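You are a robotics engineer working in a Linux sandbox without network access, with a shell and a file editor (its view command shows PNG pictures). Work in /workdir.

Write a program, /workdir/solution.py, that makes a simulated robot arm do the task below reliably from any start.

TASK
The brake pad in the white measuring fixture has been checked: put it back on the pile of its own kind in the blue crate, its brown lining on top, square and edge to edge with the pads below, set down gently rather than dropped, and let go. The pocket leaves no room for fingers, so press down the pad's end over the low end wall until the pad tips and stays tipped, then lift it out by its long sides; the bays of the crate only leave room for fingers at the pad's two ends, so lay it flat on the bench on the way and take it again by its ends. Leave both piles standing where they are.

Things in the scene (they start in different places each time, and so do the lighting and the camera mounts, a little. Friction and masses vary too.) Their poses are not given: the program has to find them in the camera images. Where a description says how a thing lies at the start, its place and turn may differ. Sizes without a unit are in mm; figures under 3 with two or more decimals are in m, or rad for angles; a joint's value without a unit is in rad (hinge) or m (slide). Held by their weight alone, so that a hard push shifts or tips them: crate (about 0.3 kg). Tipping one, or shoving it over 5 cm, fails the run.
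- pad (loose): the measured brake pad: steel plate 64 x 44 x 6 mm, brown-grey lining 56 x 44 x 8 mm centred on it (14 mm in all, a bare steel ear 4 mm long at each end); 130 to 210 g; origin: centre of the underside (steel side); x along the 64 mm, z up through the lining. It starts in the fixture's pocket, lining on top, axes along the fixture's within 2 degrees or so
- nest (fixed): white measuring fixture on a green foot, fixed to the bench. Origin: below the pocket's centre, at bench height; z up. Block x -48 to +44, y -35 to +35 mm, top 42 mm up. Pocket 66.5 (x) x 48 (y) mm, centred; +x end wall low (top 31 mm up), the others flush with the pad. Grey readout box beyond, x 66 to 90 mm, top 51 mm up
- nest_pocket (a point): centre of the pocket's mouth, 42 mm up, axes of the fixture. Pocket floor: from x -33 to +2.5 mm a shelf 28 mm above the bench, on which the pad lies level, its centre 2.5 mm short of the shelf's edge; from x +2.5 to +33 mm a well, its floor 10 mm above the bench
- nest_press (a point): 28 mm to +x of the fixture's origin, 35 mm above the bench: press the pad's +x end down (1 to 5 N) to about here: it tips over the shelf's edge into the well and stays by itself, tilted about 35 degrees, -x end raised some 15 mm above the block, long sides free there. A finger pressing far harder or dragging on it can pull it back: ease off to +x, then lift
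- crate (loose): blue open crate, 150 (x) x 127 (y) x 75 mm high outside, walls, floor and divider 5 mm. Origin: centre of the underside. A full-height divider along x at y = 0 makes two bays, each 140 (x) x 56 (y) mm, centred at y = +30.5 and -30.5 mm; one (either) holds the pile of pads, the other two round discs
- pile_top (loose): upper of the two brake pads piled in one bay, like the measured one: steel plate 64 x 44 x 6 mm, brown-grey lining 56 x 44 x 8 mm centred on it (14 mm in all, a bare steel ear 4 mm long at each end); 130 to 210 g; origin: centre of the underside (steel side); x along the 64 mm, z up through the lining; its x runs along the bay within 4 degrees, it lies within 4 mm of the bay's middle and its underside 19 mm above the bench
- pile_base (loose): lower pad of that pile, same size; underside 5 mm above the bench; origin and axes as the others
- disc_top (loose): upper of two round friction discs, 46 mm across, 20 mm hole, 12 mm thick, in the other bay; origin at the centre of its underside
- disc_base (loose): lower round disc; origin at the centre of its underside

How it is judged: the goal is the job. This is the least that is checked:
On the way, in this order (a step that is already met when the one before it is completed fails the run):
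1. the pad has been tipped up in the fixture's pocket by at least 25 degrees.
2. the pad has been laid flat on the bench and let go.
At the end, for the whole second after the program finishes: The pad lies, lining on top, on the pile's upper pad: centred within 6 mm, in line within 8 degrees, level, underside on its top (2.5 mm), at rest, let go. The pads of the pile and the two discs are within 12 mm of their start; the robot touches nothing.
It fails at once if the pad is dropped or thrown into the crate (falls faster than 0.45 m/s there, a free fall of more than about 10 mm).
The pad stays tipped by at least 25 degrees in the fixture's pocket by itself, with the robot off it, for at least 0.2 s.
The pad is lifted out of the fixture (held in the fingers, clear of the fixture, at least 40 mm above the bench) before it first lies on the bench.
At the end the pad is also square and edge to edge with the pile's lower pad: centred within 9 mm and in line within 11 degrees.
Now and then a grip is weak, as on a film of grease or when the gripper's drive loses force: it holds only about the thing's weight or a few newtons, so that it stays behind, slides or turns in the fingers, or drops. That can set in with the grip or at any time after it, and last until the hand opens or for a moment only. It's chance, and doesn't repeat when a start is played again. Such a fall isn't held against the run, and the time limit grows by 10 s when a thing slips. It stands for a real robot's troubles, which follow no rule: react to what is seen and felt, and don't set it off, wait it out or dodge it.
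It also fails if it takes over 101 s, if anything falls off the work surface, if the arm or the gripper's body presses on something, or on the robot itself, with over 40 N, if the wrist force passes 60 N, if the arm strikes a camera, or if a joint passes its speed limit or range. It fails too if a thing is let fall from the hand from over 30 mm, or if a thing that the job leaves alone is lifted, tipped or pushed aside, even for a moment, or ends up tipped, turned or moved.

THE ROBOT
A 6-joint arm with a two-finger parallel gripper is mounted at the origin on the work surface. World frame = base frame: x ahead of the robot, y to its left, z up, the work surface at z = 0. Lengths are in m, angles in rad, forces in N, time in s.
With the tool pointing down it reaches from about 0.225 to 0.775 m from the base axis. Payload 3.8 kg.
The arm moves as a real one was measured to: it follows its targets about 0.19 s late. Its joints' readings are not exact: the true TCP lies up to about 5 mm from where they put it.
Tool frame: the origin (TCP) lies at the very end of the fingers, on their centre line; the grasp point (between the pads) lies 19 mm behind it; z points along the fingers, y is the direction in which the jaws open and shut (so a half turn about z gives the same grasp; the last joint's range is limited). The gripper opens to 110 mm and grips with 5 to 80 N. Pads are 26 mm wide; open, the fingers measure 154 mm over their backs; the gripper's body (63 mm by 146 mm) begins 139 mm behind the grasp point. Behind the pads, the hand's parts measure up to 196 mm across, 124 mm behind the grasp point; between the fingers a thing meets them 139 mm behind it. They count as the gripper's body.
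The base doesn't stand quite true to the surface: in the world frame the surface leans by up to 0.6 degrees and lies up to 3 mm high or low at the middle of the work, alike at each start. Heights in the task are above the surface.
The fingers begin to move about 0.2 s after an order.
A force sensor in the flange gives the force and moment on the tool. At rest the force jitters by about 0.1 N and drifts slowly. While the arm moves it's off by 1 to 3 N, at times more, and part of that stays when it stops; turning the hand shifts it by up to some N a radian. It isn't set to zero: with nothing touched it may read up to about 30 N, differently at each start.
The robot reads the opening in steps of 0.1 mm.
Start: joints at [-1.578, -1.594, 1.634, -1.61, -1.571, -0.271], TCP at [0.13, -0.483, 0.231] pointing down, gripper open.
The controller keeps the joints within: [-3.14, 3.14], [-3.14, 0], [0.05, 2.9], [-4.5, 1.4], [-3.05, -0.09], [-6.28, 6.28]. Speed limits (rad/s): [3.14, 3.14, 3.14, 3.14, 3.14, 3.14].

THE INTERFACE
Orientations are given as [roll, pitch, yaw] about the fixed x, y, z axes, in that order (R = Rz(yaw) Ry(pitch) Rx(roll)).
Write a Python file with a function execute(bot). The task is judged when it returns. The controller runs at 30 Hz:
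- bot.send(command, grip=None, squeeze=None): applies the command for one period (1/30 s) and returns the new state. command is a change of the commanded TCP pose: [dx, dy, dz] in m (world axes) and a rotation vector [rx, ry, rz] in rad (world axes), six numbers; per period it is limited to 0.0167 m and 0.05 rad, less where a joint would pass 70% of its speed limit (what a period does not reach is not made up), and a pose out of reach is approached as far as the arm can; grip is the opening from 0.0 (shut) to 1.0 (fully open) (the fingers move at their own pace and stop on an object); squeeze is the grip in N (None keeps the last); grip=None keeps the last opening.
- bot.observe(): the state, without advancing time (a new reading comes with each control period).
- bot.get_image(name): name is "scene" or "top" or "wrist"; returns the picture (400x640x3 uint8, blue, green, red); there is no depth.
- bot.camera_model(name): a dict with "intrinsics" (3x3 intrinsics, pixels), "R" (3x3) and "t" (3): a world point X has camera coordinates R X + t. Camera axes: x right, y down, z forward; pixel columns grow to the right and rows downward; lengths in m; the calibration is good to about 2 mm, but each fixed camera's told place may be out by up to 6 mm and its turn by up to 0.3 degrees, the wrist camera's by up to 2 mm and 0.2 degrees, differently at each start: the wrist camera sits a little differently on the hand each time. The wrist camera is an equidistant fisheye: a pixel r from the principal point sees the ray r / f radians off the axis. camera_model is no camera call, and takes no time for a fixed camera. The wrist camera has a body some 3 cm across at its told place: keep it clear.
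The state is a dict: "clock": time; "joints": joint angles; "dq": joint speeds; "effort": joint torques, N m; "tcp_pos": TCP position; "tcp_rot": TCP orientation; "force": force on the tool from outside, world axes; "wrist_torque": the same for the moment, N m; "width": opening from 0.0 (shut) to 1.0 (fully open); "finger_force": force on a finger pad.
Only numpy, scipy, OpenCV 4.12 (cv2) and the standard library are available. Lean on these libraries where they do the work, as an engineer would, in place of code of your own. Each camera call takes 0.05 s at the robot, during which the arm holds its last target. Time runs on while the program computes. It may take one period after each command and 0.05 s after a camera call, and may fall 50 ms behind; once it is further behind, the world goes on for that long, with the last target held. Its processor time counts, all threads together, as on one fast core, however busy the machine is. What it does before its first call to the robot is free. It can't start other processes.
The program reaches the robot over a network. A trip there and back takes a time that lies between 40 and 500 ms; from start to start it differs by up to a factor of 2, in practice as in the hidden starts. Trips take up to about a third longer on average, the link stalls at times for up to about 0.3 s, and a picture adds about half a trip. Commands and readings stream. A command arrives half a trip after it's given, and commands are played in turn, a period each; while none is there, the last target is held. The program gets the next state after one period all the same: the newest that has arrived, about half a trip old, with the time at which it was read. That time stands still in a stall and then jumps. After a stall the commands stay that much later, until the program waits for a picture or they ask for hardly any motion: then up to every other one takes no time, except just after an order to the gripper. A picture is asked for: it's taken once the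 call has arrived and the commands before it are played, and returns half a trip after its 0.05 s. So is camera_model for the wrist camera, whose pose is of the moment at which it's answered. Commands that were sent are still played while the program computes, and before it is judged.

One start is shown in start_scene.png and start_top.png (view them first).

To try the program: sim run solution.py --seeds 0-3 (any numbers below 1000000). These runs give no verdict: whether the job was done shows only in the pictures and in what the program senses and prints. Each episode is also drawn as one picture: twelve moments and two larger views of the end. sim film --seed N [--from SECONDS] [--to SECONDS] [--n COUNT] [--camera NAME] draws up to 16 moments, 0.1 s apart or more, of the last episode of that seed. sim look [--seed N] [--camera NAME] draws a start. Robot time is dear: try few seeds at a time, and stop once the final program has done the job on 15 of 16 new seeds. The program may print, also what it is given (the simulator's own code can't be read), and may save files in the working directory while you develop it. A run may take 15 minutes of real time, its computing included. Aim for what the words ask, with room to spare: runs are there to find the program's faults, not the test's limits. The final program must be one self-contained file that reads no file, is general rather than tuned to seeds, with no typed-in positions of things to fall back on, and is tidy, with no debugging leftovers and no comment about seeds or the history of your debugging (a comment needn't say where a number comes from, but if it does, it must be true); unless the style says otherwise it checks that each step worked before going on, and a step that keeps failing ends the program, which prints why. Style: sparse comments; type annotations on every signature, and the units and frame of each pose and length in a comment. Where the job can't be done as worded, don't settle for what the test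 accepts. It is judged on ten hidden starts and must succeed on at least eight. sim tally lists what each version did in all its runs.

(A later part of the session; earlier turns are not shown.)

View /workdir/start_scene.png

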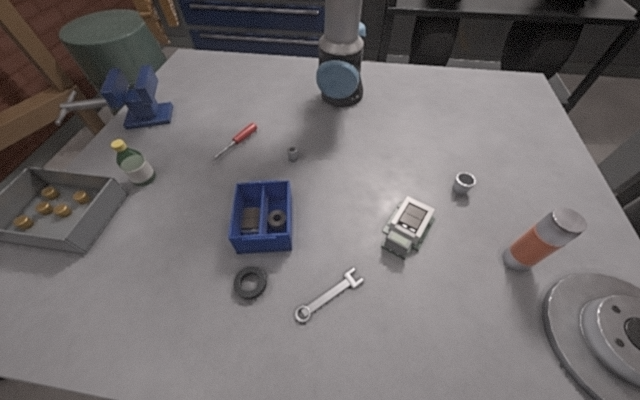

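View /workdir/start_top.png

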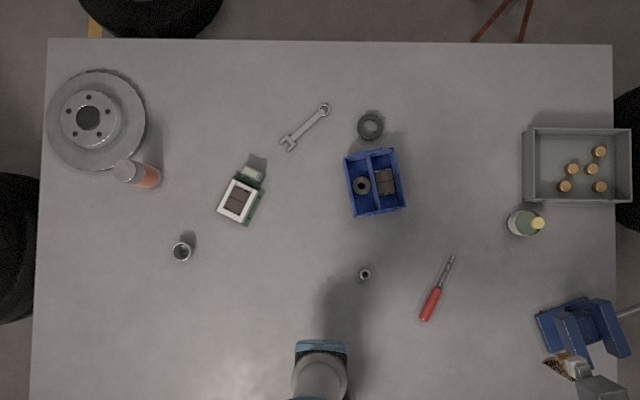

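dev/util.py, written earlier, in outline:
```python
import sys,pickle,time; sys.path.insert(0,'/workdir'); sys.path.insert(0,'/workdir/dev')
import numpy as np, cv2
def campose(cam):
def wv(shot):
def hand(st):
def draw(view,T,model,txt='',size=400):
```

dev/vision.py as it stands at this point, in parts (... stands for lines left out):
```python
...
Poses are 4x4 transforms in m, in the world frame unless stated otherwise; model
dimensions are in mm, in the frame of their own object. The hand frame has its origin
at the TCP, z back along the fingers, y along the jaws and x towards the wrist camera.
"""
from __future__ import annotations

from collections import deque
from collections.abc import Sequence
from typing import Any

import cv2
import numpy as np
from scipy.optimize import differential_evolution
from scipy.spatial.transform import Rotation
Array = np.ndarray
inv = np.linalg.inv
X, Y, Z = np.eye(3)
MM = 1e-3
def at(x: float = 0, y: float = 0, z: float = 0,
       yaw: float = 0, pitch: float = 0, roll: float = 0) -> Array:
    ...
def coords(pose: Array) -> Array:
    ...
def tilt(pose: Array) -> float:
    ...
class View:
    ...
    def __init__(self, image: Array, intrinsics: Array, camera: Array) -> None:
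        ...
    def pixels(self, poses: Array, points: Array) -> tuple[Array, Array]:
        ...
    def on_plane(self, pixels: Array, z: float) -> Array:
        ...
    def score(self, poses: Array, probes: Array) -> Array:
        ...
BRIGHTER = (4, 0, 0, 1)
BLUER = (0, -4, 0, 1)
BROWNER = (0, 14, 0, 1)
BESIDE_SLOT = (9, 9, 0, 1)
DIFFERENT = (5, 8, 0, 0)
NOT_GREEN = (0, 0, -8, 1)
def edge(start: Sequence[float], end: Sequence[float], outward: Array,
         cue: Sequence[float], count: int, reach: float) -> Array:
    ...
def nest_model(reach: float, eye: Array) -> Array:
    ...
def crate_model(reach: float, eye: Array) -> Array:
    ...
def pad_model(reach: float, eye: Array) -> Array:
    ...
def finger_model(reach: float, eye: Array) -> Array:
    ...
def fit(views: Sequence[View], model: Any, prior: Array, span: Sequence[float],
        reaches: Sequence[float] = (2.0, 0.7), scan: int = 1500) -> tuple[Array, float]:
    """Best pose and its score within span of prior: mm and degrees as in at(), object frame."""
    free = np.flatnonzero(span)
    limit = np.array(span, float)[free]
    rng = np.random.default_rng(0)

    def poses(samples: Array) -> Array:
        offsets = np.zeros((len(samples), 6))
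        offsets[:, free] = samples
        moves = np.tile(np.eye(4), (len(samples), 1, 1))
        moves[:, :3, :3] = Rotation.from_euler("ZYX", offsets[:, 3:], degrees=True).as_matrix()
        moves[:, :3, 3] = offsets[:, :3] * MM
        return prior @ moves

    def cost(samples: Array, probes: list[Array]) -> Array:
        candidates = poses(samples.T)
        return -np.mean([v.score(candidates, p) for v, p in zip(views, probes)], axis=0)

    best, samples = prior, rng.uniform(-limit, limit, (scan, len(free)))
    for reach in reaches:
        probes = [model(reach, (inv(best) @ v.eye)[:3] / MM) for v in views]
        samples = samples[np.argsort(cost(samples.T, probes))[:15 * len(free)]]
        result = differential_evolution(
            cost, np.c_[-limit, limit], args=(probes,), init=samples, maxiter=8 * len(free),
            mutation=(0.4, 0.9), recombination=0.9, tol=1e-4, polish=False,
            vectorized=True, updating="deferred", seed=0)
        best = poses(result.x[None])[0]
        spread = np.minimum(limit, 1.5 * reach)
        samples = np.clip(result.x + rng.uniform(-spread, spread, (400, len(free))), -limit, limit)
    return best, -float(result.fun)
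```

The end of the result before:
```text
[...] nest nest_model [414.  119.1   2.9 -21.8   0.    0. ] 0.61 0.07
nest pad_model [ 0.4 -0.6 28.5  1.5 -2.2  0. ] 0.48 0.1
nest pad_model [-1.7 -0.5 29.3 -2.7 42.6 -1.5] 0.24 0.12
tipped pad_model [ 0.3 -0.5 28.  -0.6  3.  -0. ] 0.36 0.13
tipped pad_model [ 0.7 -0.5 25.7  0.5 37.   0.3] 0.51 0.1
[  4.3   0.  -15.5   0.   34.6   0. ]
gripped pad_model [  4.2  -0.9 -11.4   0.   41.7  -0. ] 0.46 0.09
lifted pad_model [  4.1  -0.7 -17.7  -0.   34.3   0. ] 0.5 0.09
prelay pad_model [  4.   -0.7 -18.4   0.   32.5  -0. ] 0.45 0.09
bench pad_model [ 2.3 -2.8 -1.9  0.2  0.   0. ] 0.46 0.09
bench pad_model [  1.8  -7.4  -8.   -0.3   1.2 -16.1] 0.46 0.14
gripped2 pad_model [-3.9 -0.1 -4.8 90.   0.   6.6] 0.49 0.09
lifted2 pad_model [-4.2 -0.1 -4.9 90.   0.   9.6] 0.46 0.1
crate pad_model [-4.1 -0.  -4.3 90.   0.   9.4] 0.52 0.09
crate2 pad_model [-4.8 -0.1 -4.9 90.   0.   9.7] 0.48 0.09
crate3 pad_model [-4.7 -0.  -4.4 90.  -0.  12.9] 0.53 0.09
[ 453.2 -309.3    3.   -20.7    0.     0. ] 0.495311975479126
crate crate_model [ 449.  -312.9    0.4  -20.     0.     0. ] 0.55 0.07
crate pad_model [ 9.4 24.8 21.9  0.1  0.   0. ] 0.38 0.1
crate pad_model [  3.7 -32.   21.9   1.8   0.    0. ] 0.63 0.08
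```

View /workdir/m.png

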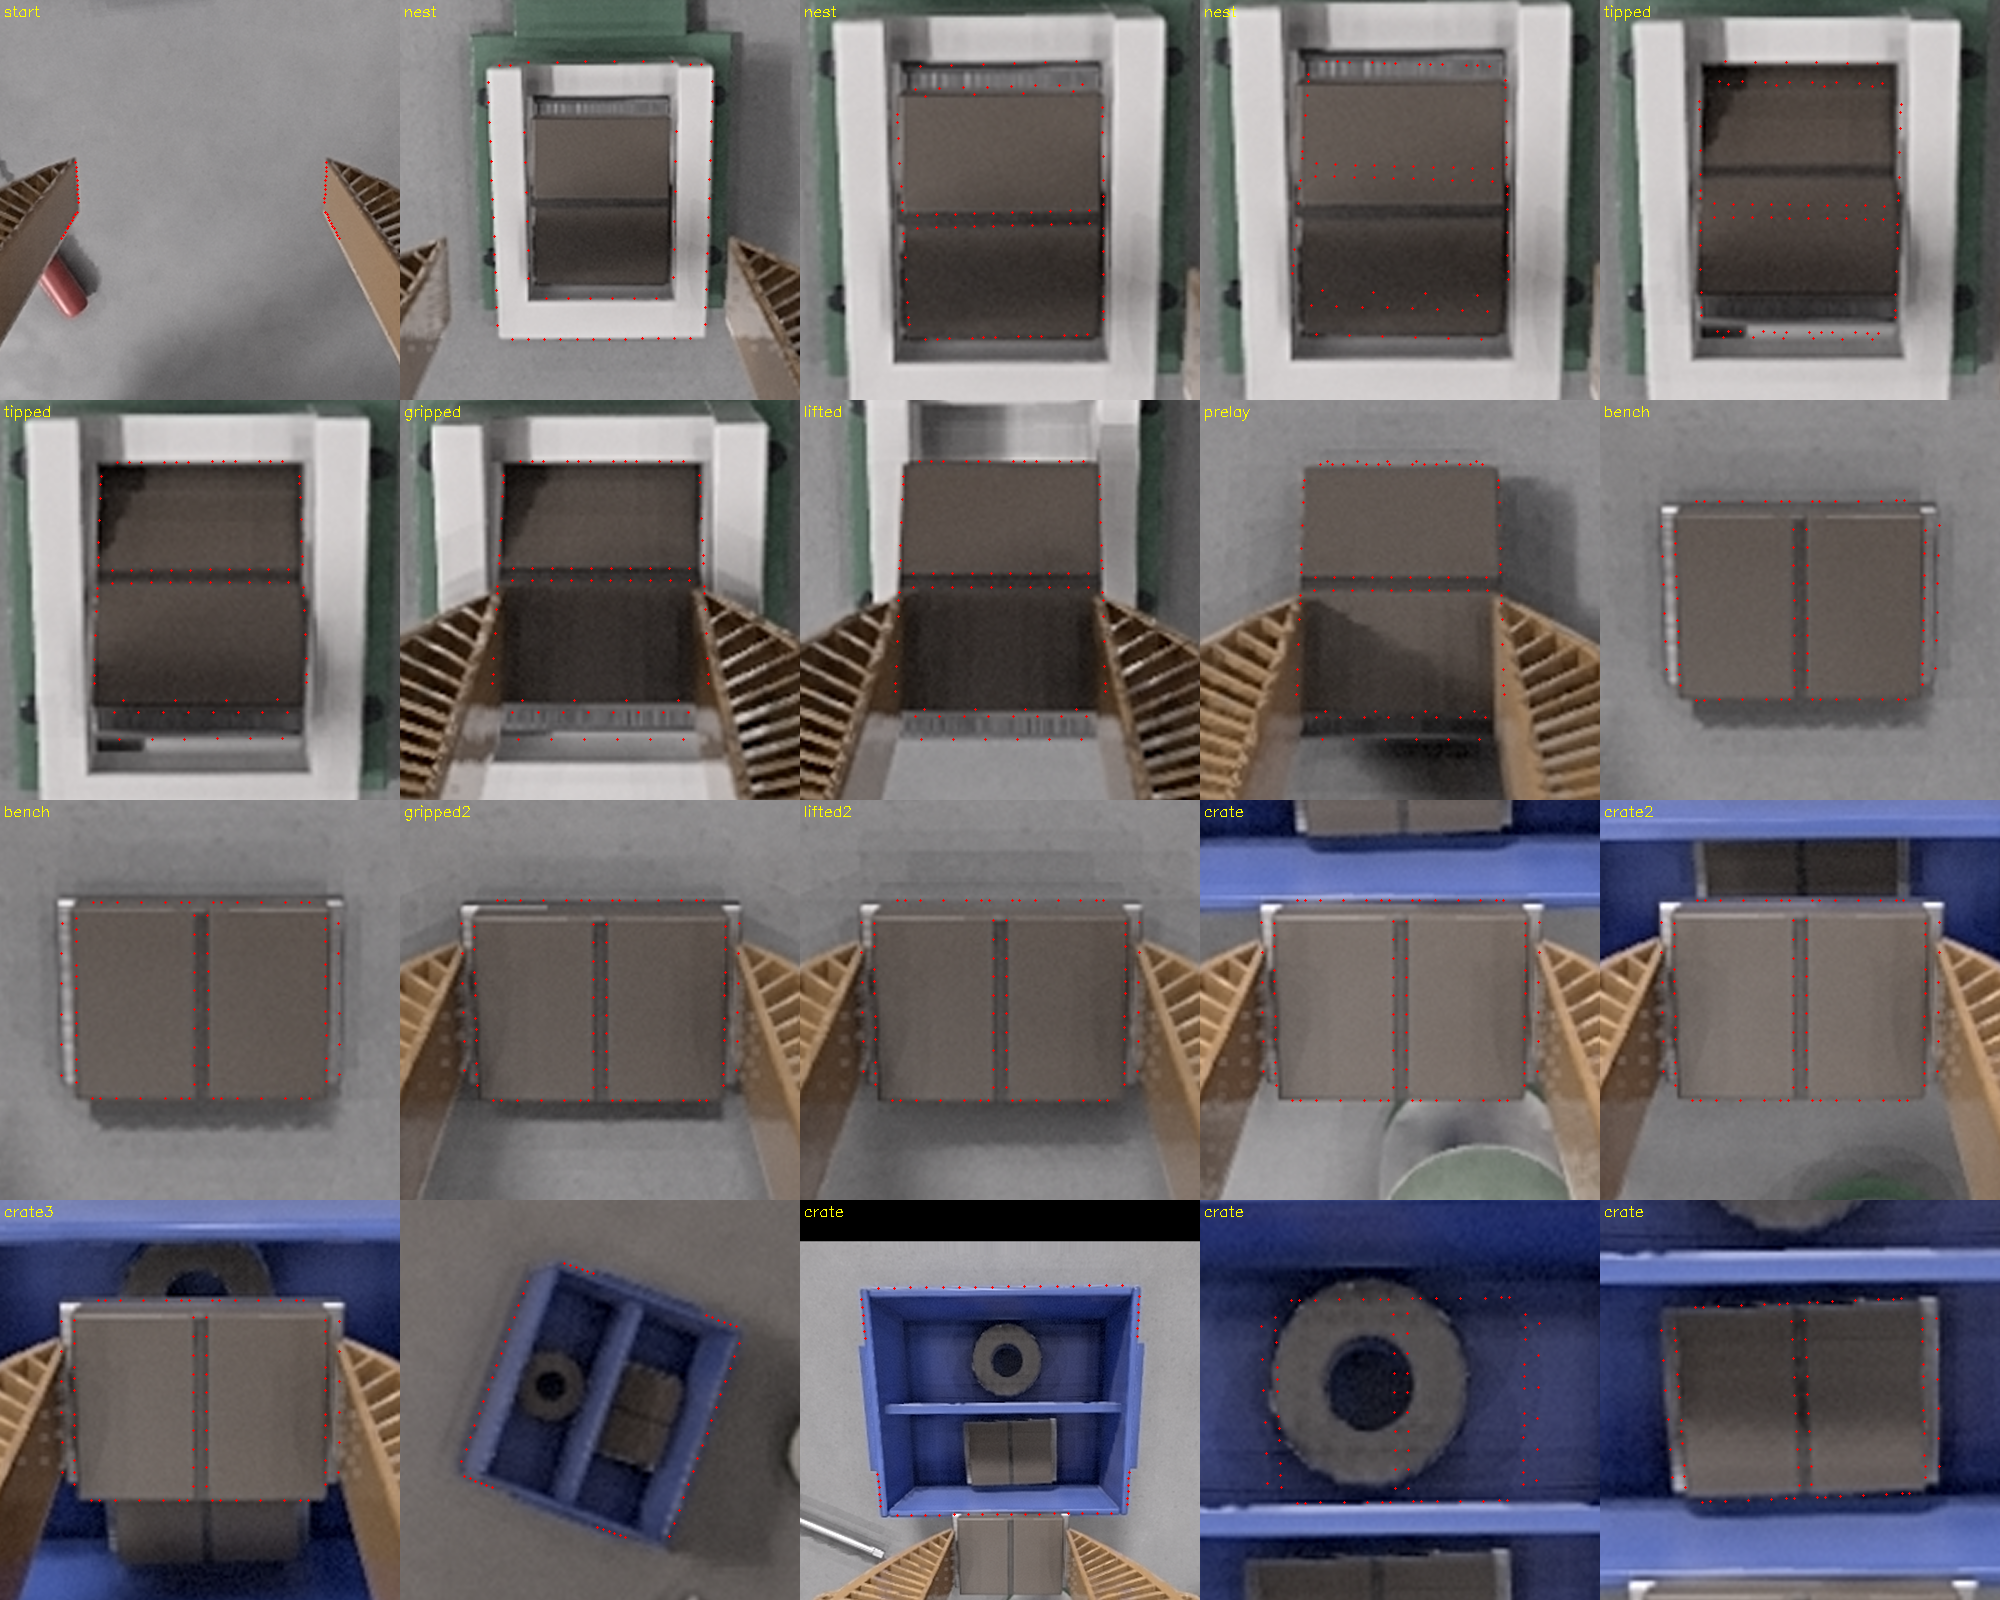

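```bash
cd /workdir; cp dev/vision.py solution.py; cat >> solution.py <<'E'


class StepFailed(Exception):
    """A step did not have its intended result."""


class PadLost(StepFailed):
    """The pad is no longer between the fingers."""


def blobs(mask: Array, least: int) -> list[Array]:
    """Pixel coordinates of each patch of a mask that has at least the given area."""
    joined = cv2.morphologyEx(np.uint8(mask), cv2.MORPH_CLOSE, np.ones((11, 11), np.uint8))
    count, labels, stats, _ = cv2.connectedComponentsWithStats(joined)
    return [np.argwhere(labels == i)[:, ::-1] for i in range(1, count)
            if stats[i, cv2.CC_STAT_AREA] >= least]


def find_by_colour(top: View, mask: Array, least: int, model: Any, name: str) -> Array:
    """Rough pose of the coloured patch within the arm's reach that best fits the model."""
    found = []
    for patch in blobs(mask, least):
        centre, _, angle = cv2.minAreaRect(np.float32(top.on_plane(patch, 20)))
        if 280 < np.hypot(*centre) < 780:
            found += [fit([top], model, at(*centre, yaw=angle + turn), (40, 30, 0, 45, 0, 0),
                          (5, 2.5), 3000) for turn in (0, 90, 180, 270)]
    if not found or max(score for _, score in found) < 0.3:
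        raise StepFailed(f"cannot see the {name}")
    return max(found, key=lambda item: item[1])[0]


def find_free_spot(top: View, nest: Array, crate: Array) -> Array:
    """World x, y (mm) of bare bench on the way from the fixture to the crate."""
    cell = 4
    x, y = np.mgrid[200:800:cell, -500:500:cell]
    u, v = top.pixels(np.eye(4)[None], np.c_[x.ravel(), y.ravel(), np.zeros(x.size)])
    plan = cv2.remap(top.features, u.reshape(x.shape), v.reshape(x.shape), cv2.INTER_LINEAR)
    relief = cv2.morphologyEx(plan, cv2.MORPH_GRADIENT, np.ones((3, 3), np.uint8))
    clearance = cell * cv2.distanceTransform(np.uint8(relief.max(axis=2) < 0.2), cv2.DIST_L2, 5)
    way = [np.hypot(x - coords(end)[0], y - coords(end)[1]) for end in (nest, crate)]
    cost = np.hypot(*way) + 8 * np.maximum(110 - clearance, 0)
    cost[(np.abs(np.hypot(x, y) - 510) > 140) | (np.abs(y) > 300) | (clearance < 60)] = np.inf
    if np.isinf(cost.min()):
        raise StepFailed("no free place on the bench")
    return np.array([x.flat[cost.argmin()], y.flat[cost.argmin()]], float)


def raised(pose: Array, height: float) -> Array:
    """The pose moved up by a height in mm."""
    return at(z=height) @ pose


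def at_height(pose: Array, z: float) -> Array:
    """The pose moved up or down to a world height in mm."""
    return raised(pose, z - pose[2, 3] / MM)


def facing(pose: Array, direction: Array) -> Array:
    """The pose, or its half turn about z if that has its x axis nearer a world direction."""
    return pose if pose[:3, 0] @ direction >= 0 else pose @ at(yaw=180)


PERIOD = 1 / 30  # s
FULL_OPENING = 110.0  # mm
SQUEEZE = 40.0  # N
FINGER_GIVE = 3.5  # mm by which the opening reads small at that squeeze
TIP_STIFFNESS = 11.5  # N per mm that the TCP reading goes past a contact
CAMERA_OFFSET = 82.0  # mm along the hand's x from the TCP to the wrist camera
WRIST_OFFSET = 341.0  # mm along the hand's z from the TCP to the wrist's centre
TOOL_TO_HAND = at(pitch=180)
FLAT_SIZE = (900, 640)  # pixels of the undistorted wrist picture
FLAT_INTRINSICS = np.array([[450.0, 0, 450], [0, 450, 320], [0, 0, 1]])


def camera_pose(model: dict[str, Array]) -> Array:
    """Camera pose in the world frame."""
    return inv(np.vstack([np.c_[model["R"], model["t"]], [0, 0, 0, 1]]))


class Robot:
    """Motion, touch and sight. All poses are those of the hand frame."""

    def __init__(self, bot: Any) -> None:
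        self.bot = bot
        self.state = bot.observe()
        self.target = self.hand()
        self.lifts: deque[float] = deque(maxlen=8)  # N, latest upward forces
        self.held: float | None = None  # mm, opening at which the pad is held
        wrist = bot.camera_model("wrist")
        self.mount = inv(self.hand()) @ camera_pose(wrist)  # camera pose, hand frame
        self.maps = cv2.fisheye.initUndistortRectifyMap(
            np.array(wrist["intrinsics"]), np.zeros(4), np.eye(3), FLAT_INTRINSICS,
            FLAT_SIZE, cv2.CV_16SC2)

    def hand(self) -> Array:
        angles = np.degrees(self.state["tcp_rot"][::-1])
        return at(*np.array(self.state["tcp_pos"]) / MM, *angles) @ TOOL_TO_HAND

    def opening(self) -> float:
        """Distance between the fingers in mm."""
        return self.state["width"] * FULL_OPENING

    def step(self, target: Array | None = None, **gripper: float) -> None:
        target = self.target if target is None else target
        turn = Rotation.from_matrix(target[:3, :3] @ self.target[:3, :3].T).as_rotvec()
        self.state = self.bot.send(np.r_[target[:3, 3] - self.target[:3, 3], turn], **gripper)
        self.target = target
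        self.lifts.append(self.state["force"][2])
        if self.held is not None and self.opening() < self.held - 12:
            self.held = None
            raise PadLost("the pad slipped out of the fingers")

    def wait(self, seconds: float) -> None:
        for _ in range(round(seconds / PERIOD)):
            self.step()

    def move(self, goal: Array, speed: float = 280.0) -> None:
        """Eased move round the base, at a mean speed of at most the given mm/s."""
        ends = np.array([coords(self.target), coords(goal)])
        ends[:, :2] = np.c_[np.hypot(ends[:, 0], ends[:, 1]), np.arctan2(ends[:, 1], ends[:, 0])]
        change = ends[1] - ends[0]
        length = np.linalg.norm(change[:3] * [1, ends[:, 0].max(), 1])
        wrist_turn = abs(change[3] - np.degrees(change[1]))
        seconds = max(length / speed, np.sqrt(length / 350), np.linalg.norm(change[3:]) / 52,
                      wrist_turn / 70, PERIOD)
        for phase in np.linspace(0, np.pi, int(np.ceil(seconds / PERIOD)) + 1)[1:]:
            radius, bearing, *rest = ends[0] + change * (1 - np.cos(phase)) / 2
            self.step(at(radius * np.cos(bearing), radius * np.sin(bearing), *rest))

    def settle(self) -> None:
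        """Waits until the arm rests at its target."""
        for _ in range(round(2.0 / PERIOD)):
            self.step()
            error = coords(inv(self.target) @ self.hand())
            if np.linalg.norm(error[:3]) < 0.8 and np.abs(self.state["dq"]).max() < 0.008:
                return
        if np.linalg.norm(error[:3]) > 2:
            self.target = self.hand()
            raise StepFailed("the arm did not reach its target")

    def order_jaws(self, opening: float) -> None:
        """Starts the fingers towards an opening in mm."""
        self.held = None
        self.step(grip=min(opening / FULL_OPENING, 1.0), squeeze=SQUEEZE)

    def open_jaws(self, opening: float) -> None:
        self.order_jaws(opening)
        for _ in range(round(2.0 / PERIOD)):
            self.step()
            if self.opening() > opening - 2:
                return
        raise StepFailed("the fingers did not open")

    def grip(self, size: float) -> None:
        """Closes on a thing of the given size in mm, and checks that it is held firmly."""
        self.order_jaws(0)
        for _ in range(round(1.5 / PERIOD)):
            self.step()
            if self.state["finger_force"] > 0.9 * SQUEEZE or self.opening() < 5:
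                break
        self.wait(0.15)
        opening, force = self.opening(), self.state["finger_force"]
        if abs(opening + FINGER_GIVE - size) > 4.5 or force < SQUEEZE / 2:
            self.open_jaws(size + 12)
            raise StepFailed(f"bad grip: {opening:.1f} mm at {force:.0f} N")
        self.held = opening

    def touch_down(self, depth: float) -> bool:
        """Creeps down by up to depth mm; on a contact, ends just touching and says so."""
        self.settle()
        self.wait(0.15)
        rest = np.median(list(self.lifts)[-6:])
        floor = self.target[2, 3] - depth * MM
        spare = round(0.6 / PERIOD)
        while spare:
            push = (self.lifts[-1] + self.lifts[-2]) / 2 - rest
            if push > 6 or (self.held is None and self.state["finger_force"] > 1.2):
                self.step(at_height(self.target, coords(self.hand())[2] + push / TIP_STIFFNESS))
                return True
            if self.target[2, 3] > floor:
                self.step(raised(self.target, -PERIOD * (1.0 if push > 2.5 else 3.5)))
            else:
                self.step()
                spare -= 1
        return False

    def look(self) -> View:
        self.settle()
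        image = self.bot.get_image("wrist")
        self.state = self.bot.observe()
        flat = cv2.remap(image, *self.maps, cv2.INTER_CUBIC, borderMode=cv2.BORDER_REPLICATE)
        return View(flat, FLAT_INTRINSICS, self.hand() @ self.mount)

    def look_from_top(self) -> View:
        model = self.bot.camera_model("top")
        return View(self.bot.get_image("top"), np.array(model["intrinsics"]), camera_pose(model))

    def calibrate(self) -> None:
        """Shifts the wrist camera's told place so that the fingertips appear where they are."""
        view = self.look()
        seen, score = fit([view], finger_model, self.hand(), (4, 4, 6, 0, 0, 0))
        if score > 0.3:
            shift = (inv(self.hand()) @ seen)[:3, 3]
            sight = self.mount[:3, 3] / np.linalg.norm(self.mount[:3, 3])
            self.mount[:3, 3] -= shift - sight * (shift @ sight)


PAD_LENGTH, PAD_WIDTH, PAD_HEIGHT = 64.0, 44.0, 14.0  # mm
LEVEL_IN_POCKET = at(0, 0, 28)  # pad pose, fixture frame
TIPPED_IN_POCKET = at(2.3, 0, 28.2, pitch=34.6)  # pad pose, fixture frame
TRAVEL_HEIGHT = 105.0  # mm, TCP above the bench
SEEN = 0.36  # least score of a fit that counts as the thing being there


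class Job:
    """The task as a loop: see where the pad is, then do the step that this calls for."""

    def __init__(self, bot: Any) -> None:
        self.robot = Robot(bot)
        top = self.robot.look_from_top()
        self.robot.calibrate()
        warmth, green = top.features[..., 1], top.features[..., 2]
        self.nest = find_by_colour(top, green > 0.12, 150, nest_model, "fixture")
        crate = find_by_colour(top, warmth < -0.4, 1200, crate_model, "crate")
        self.spot = find_free_spot(top, self.nest, crate)
        # The hand works from the crate's inner side, away from what stands at the bench's ends.
        self.over_crate = facing(crate @ at(yaw=90), Y * crate[1, 3])
        self.crate = self.over_crate @ at(yaw=-90)
        self.pile = self.crate
        self.bench = 0.0  # mm, world height of the bench where the pad is laid

    def travel(self, goal: Array) -> None:
        """Goes up, across and down to a hand pose."""
        robot = self.robot
        here, there = coords(robot.target), coords(goal)
        if np.hypot(*(there - here)[:2]) > 5 or np.abs(there - here)[3:].max() > 20:
            height = max(here[2], there[2], TRAVEL_HEIGHT)
            robot.move(at_height(robot.target, height))
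            robot.move(at_height(goal, height))
        robot.move(goal)

    def view_crate(self) -> View:
        self.travel(at_height(self.over_crate @ at(-CAMERA_OFFSET), TRAVEL_HEIGHT))
        return self.robot.look()

    def view_nest(self) -> View:
        self.robot.move(at_height(self.robot.target, max(coords(self.robot.target)[2], 75)))
        goal = self.nest @ at(-55, 0, 75)
        if np.linalg.norm(goal[:2, 3] - self.robot.target[:2, 3]) > 120 * MM:
            self.travel(goal)
        self.robot.move(goal)
        return self.robot.look()

    def survey(self) -> None:
        self.robot.order_jaws(0)
        view = self.view_crate()
        self.crate, score = fit([view], crate_model, self.crate, (16, 16, 9, 6, 0, 0), (4, 1))
        piles = [fit([view], pad_model, self.crate @ at(0, y, 19), (8, 7, 5, 7, 0, 0))
                 for y in (30.5, -30.5)]
        self.pile, pile_score = max(piles, key=lambda item: item[1])
        if min(score, pile_score) < SEEN:
            raise StepFailed("cannot make out the pile in the crate")

    def find_in_nest(self) -> Array:
        view = self.view_nest()
        nest, score = fit([view], nest_model, self.nest, (16, 16, 9, 7, 0, 0), (3, 0.7), 3000)
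        if score < SEEN:
            raise StepFailed("cannot make out the fixture")
        self.nest = nest
        pad, score = max(fit([view], pad_model, nest @ LEVEL_IN_POCKET, (2.5, 3, 1, 4, 0, 0)),
                         fit([view], pad_model, nest @ TIPPED_IN_POCKET, (4, 3, 1, 4, 3, 0)),
                         key=lambda item: item[1])
        if score < SEEN:
            raise StepFailed("cannot make out the pad in the fixture")
        return pad

    def tip(self) -> None:
        """Presses the pad's end down along its arc, and eases off over the low wall."""
        robot = self.robot
        robot.order_jaws(0)
        robot.move(self.nest @ at(26, 0, 62))
        robot.move(self.nest @ at(26, 0, 47))
        robot.move(self.nest @ at(27, 0, 42), 12)
        robot.move(self.nest @ at(32, 0, 35), 8)
        robot.wait(0.4)
        robot.move(self.nest @ at(40, 0, 38), 20)
        robot.move(self.nest @ at(40, 0, 75))

    def lift_out(self, pad: Array) -> Array:
        """Takes the tipped pad by its long sides; returns its pose in the hand frame."""
        robot = self.robot
        robot.order_jaws(PAD_WIDTH + 13)
        robot.move(self.nest @ at(-2, 0, 70))
        robot.move(self.nest @ at(-2, 0, 47), 60)
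        if not robot.touch_down(9):
            raise StepFailed("did not feel the top of the fixture")
        self.bench = coords(robot.target)[2] - 42
        robot.move(raised(robot.target, 1))
        in_hand = inv(robot.target) @ raised(pad, self.bench - coords(self.nest)[2])
        robot.wait(0.2)
        robot.grip(PAD_WIDTH)
        robot.move(robot.target @ at(-3, 0, 12), 30)
        robot.move(robot.target @ at(-3, 0, 45), 100)
        x, _, z, _, pitch, _ = coords(in_hand)
        return at(x, 0, z, pitch=pitch)

    def lay_down(self, in_hand: Array) -> Array:
        """Lays the held pad flat on the free spot; returns its pose there."""
        robot = self.robot
        heading = coords(robot.target)[3]
        for turn in sorted(range(-180, 180, 15), key=abs):
            place = at(*self.spot, self.bench, heading + turn)
            wrist = coords(place @ inv(in_hand) @ at(z=WRIST_OFFSET))
            if 340 < np.hypot(*wrist[:2]) < 720 and abs(wrist[1]) < 300:
                break
        hand = place @ inv(in_hand)
        robot.move(raised(hand, 65))
        robot.move(raised(hand, 5), 100)
        if not robot.touch_down(12):
            raise StepFailed("did not feel the bench under the pad")
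        robot.wait(0.2)
        place = robot.target @ in_hand
        robot.open_jaws(PAD_WIDTH + 20)
        robot.move(raised(robot.target, 30))
        return place

    def find_on_bench(self, guess: Array) -> Array:
        robot = self.robot
        robot.order_jaws(PAD_LENGTH + 16)
        hand = facing(guess @ at(yaw=90), self.over_crate[:3, 0])
        robot.move(hand @ at(-30, 0, 50))
        pad, score = fit([robot.look()], pad_model, guess, (12, 12, 3, 12, 0, 0), scan=4000)
        if score < SEEN:
            raise StepFailed("cannot make out the pad on the bench")
        return pad

    def take_by_ends(self, pad: Array) -> Array:
        """Lifts the pad off the bench by its ends; returns its pose in the hand frame."""
        robot = self.robot
        hand = facing(pad @ at(yaw=90), robot.target[:3, 0])
        robot.move(raised(hand, 30))
        robot.move(raised(hand, 4), 80)
        if not robot.touch_down(11):
            raise StepFailed("did not feel the bench beside the pad")
        self.bench = coords(robot.target)[2]
        robot.move(raised(robot.target, 0.8))
        robot.wait(0.2)
        robot.grip(PAD_LENGTH)
        robot.move(raised(robot.target, 10), 40)
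        view = robot.look()
        seen, score = fit([view], pad_model, robot.hand() @ at(z=-0.8, yaw=-90), (2, 8, 2, 0, 0, 0))
        if score < SEEN:
            raise StepFailed("the pad does not sit right in the fingers")
        return at(coords(inv(robot.hand()) @ seen)[0], 0, -0.8, yaw=-90)

    def put_on_pile(self, in_hand: Array) -> None:
        robot = self.robot
        goal = raised(self.pile, PAD_HEIGHT)
        x, y, z = coords(inv(self.crate) @ goal)[:3]
        entry = self.crate @ at(x, np.copysign(30.5, y), z) @ inv(in_hand)
        robot.move(at_height(robot.target, self.bench + 92))
        robot.move(at_height(entry, self.bench + 92))
        robot.settle()
        robot.move(raised(entry, 10), 70)
        robot.move(raised(goal, 4) @ inv(in_hand), 20)
        if not robot.touch_down(12):
            raise StepFailed("did not feel the pile under the pad")
        robot.wait(0.3)
        robot.open_jaws(PAD_LENGTH + 12)
        robot.move(raised(robot.target, 20), 60)

    def run(self) -> None:
        self.survey()
        self.find_in_nest()
        self.tip()
        pad = self.find_in_nest()
        pad = self.find_on_bench(self.lay_down(self.lift_out(pad)))
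        self.put_on_pile(self.take_by_ends(pad))
        fit([self.view_crate()], pad_model, raised(self.pile, PAD_HEIGHT), (10, 8, 5, 10, 0, 0))


def execute(bot: Any) -> None:
    try:
        Job(bot).run()
    except StepFailed as failure:
        print(f"Stopped: {failure}")
E
cat > dev/rec.py <<'E'


# ---- development recorder ----
import pickle, time, traceback
np.set_printoptions(suppress=True,precision=1,linewidth=170)
LOG={'views':[],'fits':[],'states':[]}; CUR={}
def now(): return round(CUR['r'].state['clock'],1) if 'r' in CUR else 0
_vi=View.__init__
def vi(s,image,K,cam):
    _vi(s,image,K,cam); s.i=len(LOG['views']); LOG['views'].append((image,K,cam,now(),CUR['r'].hand()))
View.__init__=vi
_fit=fit
def fit(views,model,prior,span,*a,**k):
    T,s=_fit(views,model,prior,span,*a,**k); LOG['fits'].append(([v.i for v in views],model.__name__,prior,span,T,s,now()))
    if views[0].i>0 and not CUR.get('quiet'): print(now(),'fit',model.__name__,coords(T),'d',coords(inv(prior)@T),round(s,2))
    return T,s
_ri=Robot.__init__
def ri(s,bot): CUR['r']=s; _ri(s,bot)
Robot.__init__=ri
_st=Robot.step
def st(s,*a,**k):
    try: _st(s,*a,**k)
    finally: LOG['states'].append((s.state,s.target,s.held))
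    if 'hook' in CUR: CUR['hook'](s)
Robot.step=st
_td=Robot.touch_down
def td(s,d,*a,**k):
    z=coords(s.target)[2]; r=_td(s,d,*a,**k); print(now(),'touch',r,'from',round(z,1),'after',round(z-coords(s.target)[2],1)); return r
Robot.touch_down=td
def wrap(n):
    f=getattr(Job,n)
    def g(s,*a,**k):
        CUR['step']=n; CUR['job']=s; print(now(),'>>',n); return f(s,*a,**k)
    setattr(Job,n,g)
for n in ('tip','lift_out','lay_down','take_by_ends','put_on_pile','search','rescue'):
    if hasattr(Job,n): wrap(n)
_ex=execute
def execute(bot):
    try: _ex(bot)
    except Exception: traceback.print_exc(); print(traceback.format_exc())
    finally:
        j=CUR.get('job'); name='data/r_%d.pkl'%(time.time_ns()//10**6%10**8)
        if j: LOG['job']={k:v for k,v in vars(j).items() if isinstance(v,(np.ndarray,float))}
        pickle.dump(LOG,open(name,'wb')); print(name,now(),'spot',j and j.spot)
E
cat > dev/showrec.py <<'E'
from util import *
import solution
o=[]
for f in sys.argv[1:]:
    L=pickle.load(open(f,'rb')); best={}
    for vs,m,prior,span,T,s,t in L['fits']:
        k=(vs[-1],m)
        if k not in best or s>best[k][1]: best[k]=(T,s,t)
    for (i,m),(T,s,t) in best.items():
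        o.append(draw(View(*L['views'][i][:3]),T,getattr(solution,m),f'{t} {m} {s:.2f}',300))
sheet(o,6)
E
cat solution.py dev/rec.py > run.py; sim run run.py --seeds 3
```

```text
seed 3: ran (1.84 s, 0.07 s of it while the program computed)
  peaks (forces smoothed over 0.04 s; joint_speed as a share of its limit): {'wrist_N': 0.02, 'joint_speed': 0.0}
  printed:
    0.4 fit finger_model [ 130.9 -484.5  234.5  -74.9   -0.    -0. ] d [1.8 0.  3.4 0.  0.  0. ] 0.58
    Stopped: cannot see the fixture
    data/r_17985491.pkl 0.4 spot None
seed 3 drawn, picture: /workdir/pics/film_4_3.png
1 run
```

```bash
cd /workdir; cat > dev/t4.py <<'E'
from util import *
D=pickle.load(open('data/e_415_122.pkl','rb')); o=[]
for i in range(1,7):
    top=View(cv2.imread(f'pics/look_{i}.png'),D['topcam']['intrinsics'],campose(D['topcam']))
    f=top.features; rel=cv2.morphologyEx(f,cv2.MORPH_GRADIENT,np.ones((5,5),np.uint8)).max(2)
    im=np.uint8(np.dstack([f[...,1]<-.4,f[...,2]>.12,rel>.2]))*255; o.append(im)
    print([len(b) for b in blobs(f[...,2]>.12,20)],[len(b) for b in blobs(f[...,1]<-.4,200)])
sheet(o,2)
L=pickle.load(open('data/r_17985491.pkl','rb'))
for x in L['fits']: print(x[1],coords(x[4]),x[5])
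E
OMP_NUM_THREADS=1 python3 dev/t4.py
```

View /workdir/m.png

```text
[22, 143] [2656, 3173]
[] [2576, 1940]
[] [1657, 3299]
[57] [1845, 2824]
[] [2283, 2633]
[45] [806, 474]
finger_model [ 130.9 -484.5  234.5  -74.9   -0.    -0. ] 0.5790146589279175
```

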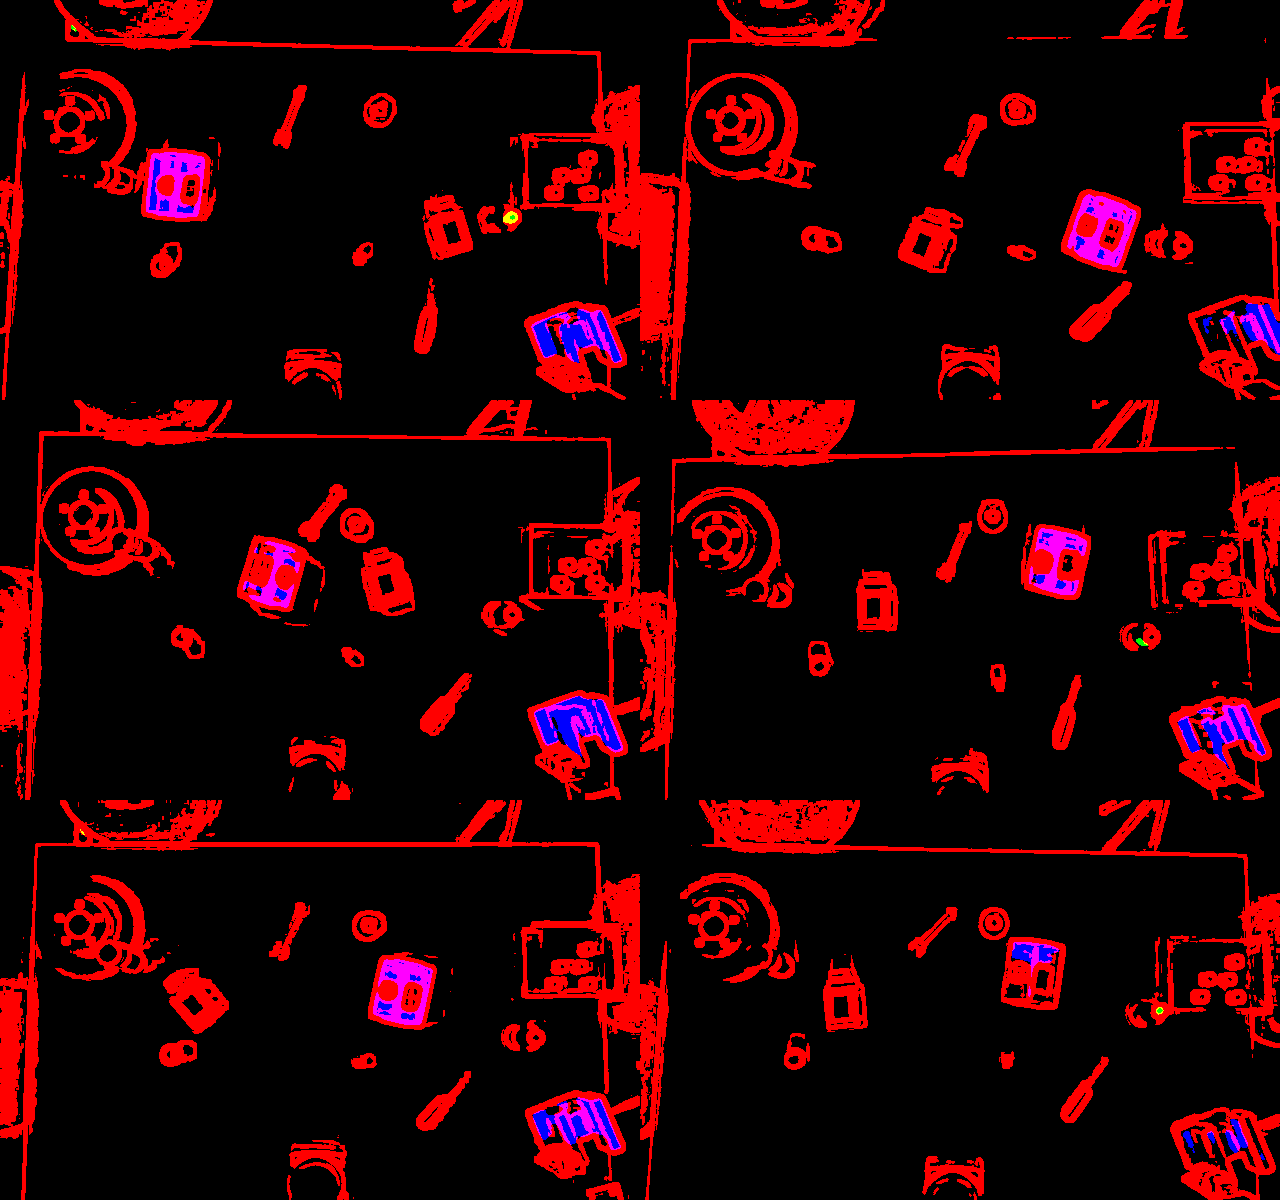

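```bash
cd /workdir; python3 - <<'E'
s=open('solution.py').read()
a=s.index('def blobs('); b=s.index('def find_free_spot')
s=s[:a]+'''def search(view: View, model: Any, centre: Array, extent: tuple[float, float], step: float,
           turn: float, count: int = 4) -> list[Array]:
    """Most promising distinct poses on a grid: +-extent and step in mm, yaws up to turn degrees."""
    grid = np.mgrid[-extent[0]:extent[0]:step, -extent[1]:extent[1]:step].reshape(2, -1).T
    probes = model(0.65 * step, 1000 * Z)
    yaws = np.arange(0, turn, 12)
    moves = np.array([np.tile(at(yaw=yaw), (len(grid), 1, 1)) for yaw in yaws])
    moves[:, :, :2, 3] = grid * MM
    scores = np.array([view.score(centre @ layer, probes) for layer in moves])
    found = []
    for _ in range(count):
        layer, cell = np.unravel_index(scores.argmax(), scores.shape)
        found.append(centre @ moves[layer, cell])
        near = np.linalg.norm(grid - grid[cell], axis=1) < 2.5 * step
        scores[np.ix_(np.arange(layer - 2, layer + 3) % len(yaws), near)] = -1
    return found


def best(fits: Iterable[tuple[Array, float]]) -> tuple[Array, float]:
    return max(fits, key=lambda item: item[1])


def find_from_top(top: View, model: Any, step: float, turn: float, name: str) -> Array:
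    """Rough pose of a thing that stands on the bench in front of the arm."""
    pose, score = best(fit([top], model, guess, (16, 16, 0, 14, 0, 0), (5, 2.5), 600)
                       for guess in search(top, model, at(510), (240, 480), step, turn))
    if score < 0.25:
        raise StepFailed(f"cannot see the {name}")
    return pose


'''+s[b:]
s=s.replace("import Sequence","import Iterable, Sequence")
s=s.replace('''        warmth, green = top.features[..., 1], top.features[..., 2]
        self.nest = find_by_colour(top, green > 0.12, 150, nest_model, "fixture")
        crate = find_by_colour(top, warmth < -0.4, 1200, crate_model, "crate")
''','''        self.nest = find_from_top(top, nest_model, 9, 360, "fixture")
        crate = find_from_top(top, crate_model, 14, 180, "crate")
''')
s=s.replace("best, samples = prior,","pose, samples = prior,").replace("inv(best) @ v.eye","inv(pose) @ v.eye").replace("best = poses(result","pose = poses(result").replace("return best, -float","return pose, -float")
s=s.replace("relief.max(axis=2) < 0.2","relief.max(axis=2) < 0.16")
open('solution.py','w').write(s)
E
for s in 7 8 9 10 11 12 13 14 15 16 17 18; do sim look --seed $s --camera top; done | tail -1
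cat > dev/t4.py <<'E'
from util import *
D=pickle.load(open('data/e_415_122.pkl','rb')); o=[]
for i in list(range(1,7))+list(range(8,20)):
    top=View(cv2.imread(f'pics/look_{i}.png'),D['topcam']['intrinsics'],campose(D['topcam'])); im=top.image.copy(); P=[]
    for m,st,tu in((nest_model,9,360),(crate_model,14,180)):
        t=time.process_time(); r=[fit([top],m,g,(16,16,0,14,0,0),(5,2.5),600) for g in search(top,m,at(510),(240,480),st,tu)]
        T,s=best(r); P.append(T); print(i,coords(T)[[0,1,3]],[round(x[1],2) for x in r],round(time.process_time()-t,2),end=' | ')
        pr=m(0.1,(inv(T)@top.eye)[:3]/MM); u,v=top.pixels(T[None],pr[:,:3])
        for a,b in zip(u[0],v[0]): cv2.circle(im,(int(a+.5),int(b+.5)),1,(0,0,255),-1)
    sp=find_free_spot(top,*P); print(sp); u,v=top.pixels(np.eye(4)[None],np.r_[sp,0][None]); cv2.circle(im,(int(u[0,0]),int(v[0,0])),16,(0,255,0),1)
    o.append(im[80:350,60:560])
sheet(o,4)
E
OMP_NUM_THREADS=1 python3 dev/t4.py
```

View /workdir/m.png

```text
picture: /workdir/pics/look_19.png
1 [ 447.7 -291.    16.9] [0.64, 0.57, 0.39, 0.4] 1.08 | 1 [561.4 384.5  -4.5] [0.41, 0.26, 0.18, 0.17] 0.38 | [504.  48.]
2 [418.1 121.8 -22.5] [0.7, 0.65, 0.4, 0.44] 1.09 | 2 [ 453.3 -310.2  159.3] [0.45, 0.26, 0.18, 0.22] 0.35 | [520. -80.]
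3 [ 567.6 -132.5   13.9] [0.72, 0.66, 0.39, 0.37] 0.92 | 3 [591.2 147.6 163.4] [0.36, 0.23, 0.22, 0.13] 0.36 | [356. 112.]
4 [507.6 243.4   1. ] [0.64, 0.68, 0.4, 0.37] 1.18 | 4 [ 617.  -207.   166.6] [0.37, 0.22, 0.17, 0.18] 0.37 | [508. -28.]
5 [516.4 345.2  41.1] [0.6, 0.67, 0.44, 0.43] 1.02 | 5 [ 544.6 -168.8  167.7] [0.44, 0.26, 0.15, 0.23] 0.34 | [528.  88.]
6 [510.3 324.4   5.8] [0.63, 0.65, 0.36, 0.34] 1.08 | 6 [ 590.4 -147.8  171.5] [0.38, 0.18, 0.15, 0.15] 0.36 | [540.  88.]
8 [526.6 285.6  29.9] [0.65, 0.68, 0.33, 0.42] 1.08 | 8 [ 397.3 -285.7  162.3] [0.46, 0.29, 0.24, 0.18] 0.34 | [480.  20.]
9 [395.4 247.4  11.4] [0.68, 0.64, 0.37, 0.4] 1.11 | 9 [ 548.5 -297.   173.3] [0.34, 0.2, 0.16, 0.16] 0.35 | [500. -12.]
10 [ 598.4 -151.8   20.9] [0.64, 0.69, 0.41, 0.41] 1.08 | 10 [556.  243.4  18.1] [0.37, 0.22, 0.18, 0.2] 0.36 | [528.  -4.]
11 [626.5  86.7 -12.4] [0.67, 0.63, 0.37, 0.37] 1.07 | 11 [ 622.4 -257.2   17.3] [0.42, 0.24, 0.15, 0.18] 0.36 | [524. -96.]
12 [484.7 129.5 -22.6] [0.7, 0.66, 0.41, 0.35] 1.11 | 12 [ 443.5 -264.4  163.1] [0.4, 0.26, 0.18, 0.18] 0.27 | [544. -80.]
13 [ 511.  -178.5   -7.9] [0.7, 0.64, 0.4, 0.42] 0.91 | 13 [483.4 223.6 162. ] [0.43, 0.25, 0.15, 0.16] 0.28 | [496.  24.]
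14 [ 487.4 -182.7    7. ] [0.65, 0.61, 0.31, 0.33] 0.88 | 14 [439.6 361.8 158.9] [0.29, 0.17, 0.16, 0.11] 0.28 | [464.  88.]
15 [ 483.3 -207.5   19.8] [0.65, 0.71, 0.36, 0.37] 1.13 | 15 [619.  141.4   9.7] [0.45, 0.24, 0.19, 0.17] 0.37 | [392.  68.]
16 [437.  207.4 -30.3] [0.67, 0.64, 0.35, 0.34] 1.12 | 16 [ 425.5 -175.1   -5.4] [0.42, 0.25, 0.15, 0.15] 0.42 | [440.  28.]
17 [ 455.2 -264.    -6.2] [0.66, 0.63, 0.37, 0.36] 1.13 | 17 [503.2 280.7  16.4] [0.47, 0.28, 0.17, 0.25] 0.29 | [480.   8.]
18 [494.7 177.4  -3. ] [0.64, 0.61, 0.35, 0.36] 1.11 | 18 [ 575.8 -212.7    3.5] [0.38, 0.22, 0.2, 0.19] 0.37 | [536. -16.]
19 [ 600.1 -198.1  -13.1] [0.69, 0.65, 0.38, 0.35] 0.99 | 19 [509.9 323.1   5.4] [0.44, 0.26, 0.2, 0.19] 0.29 | [512.  52.]
```

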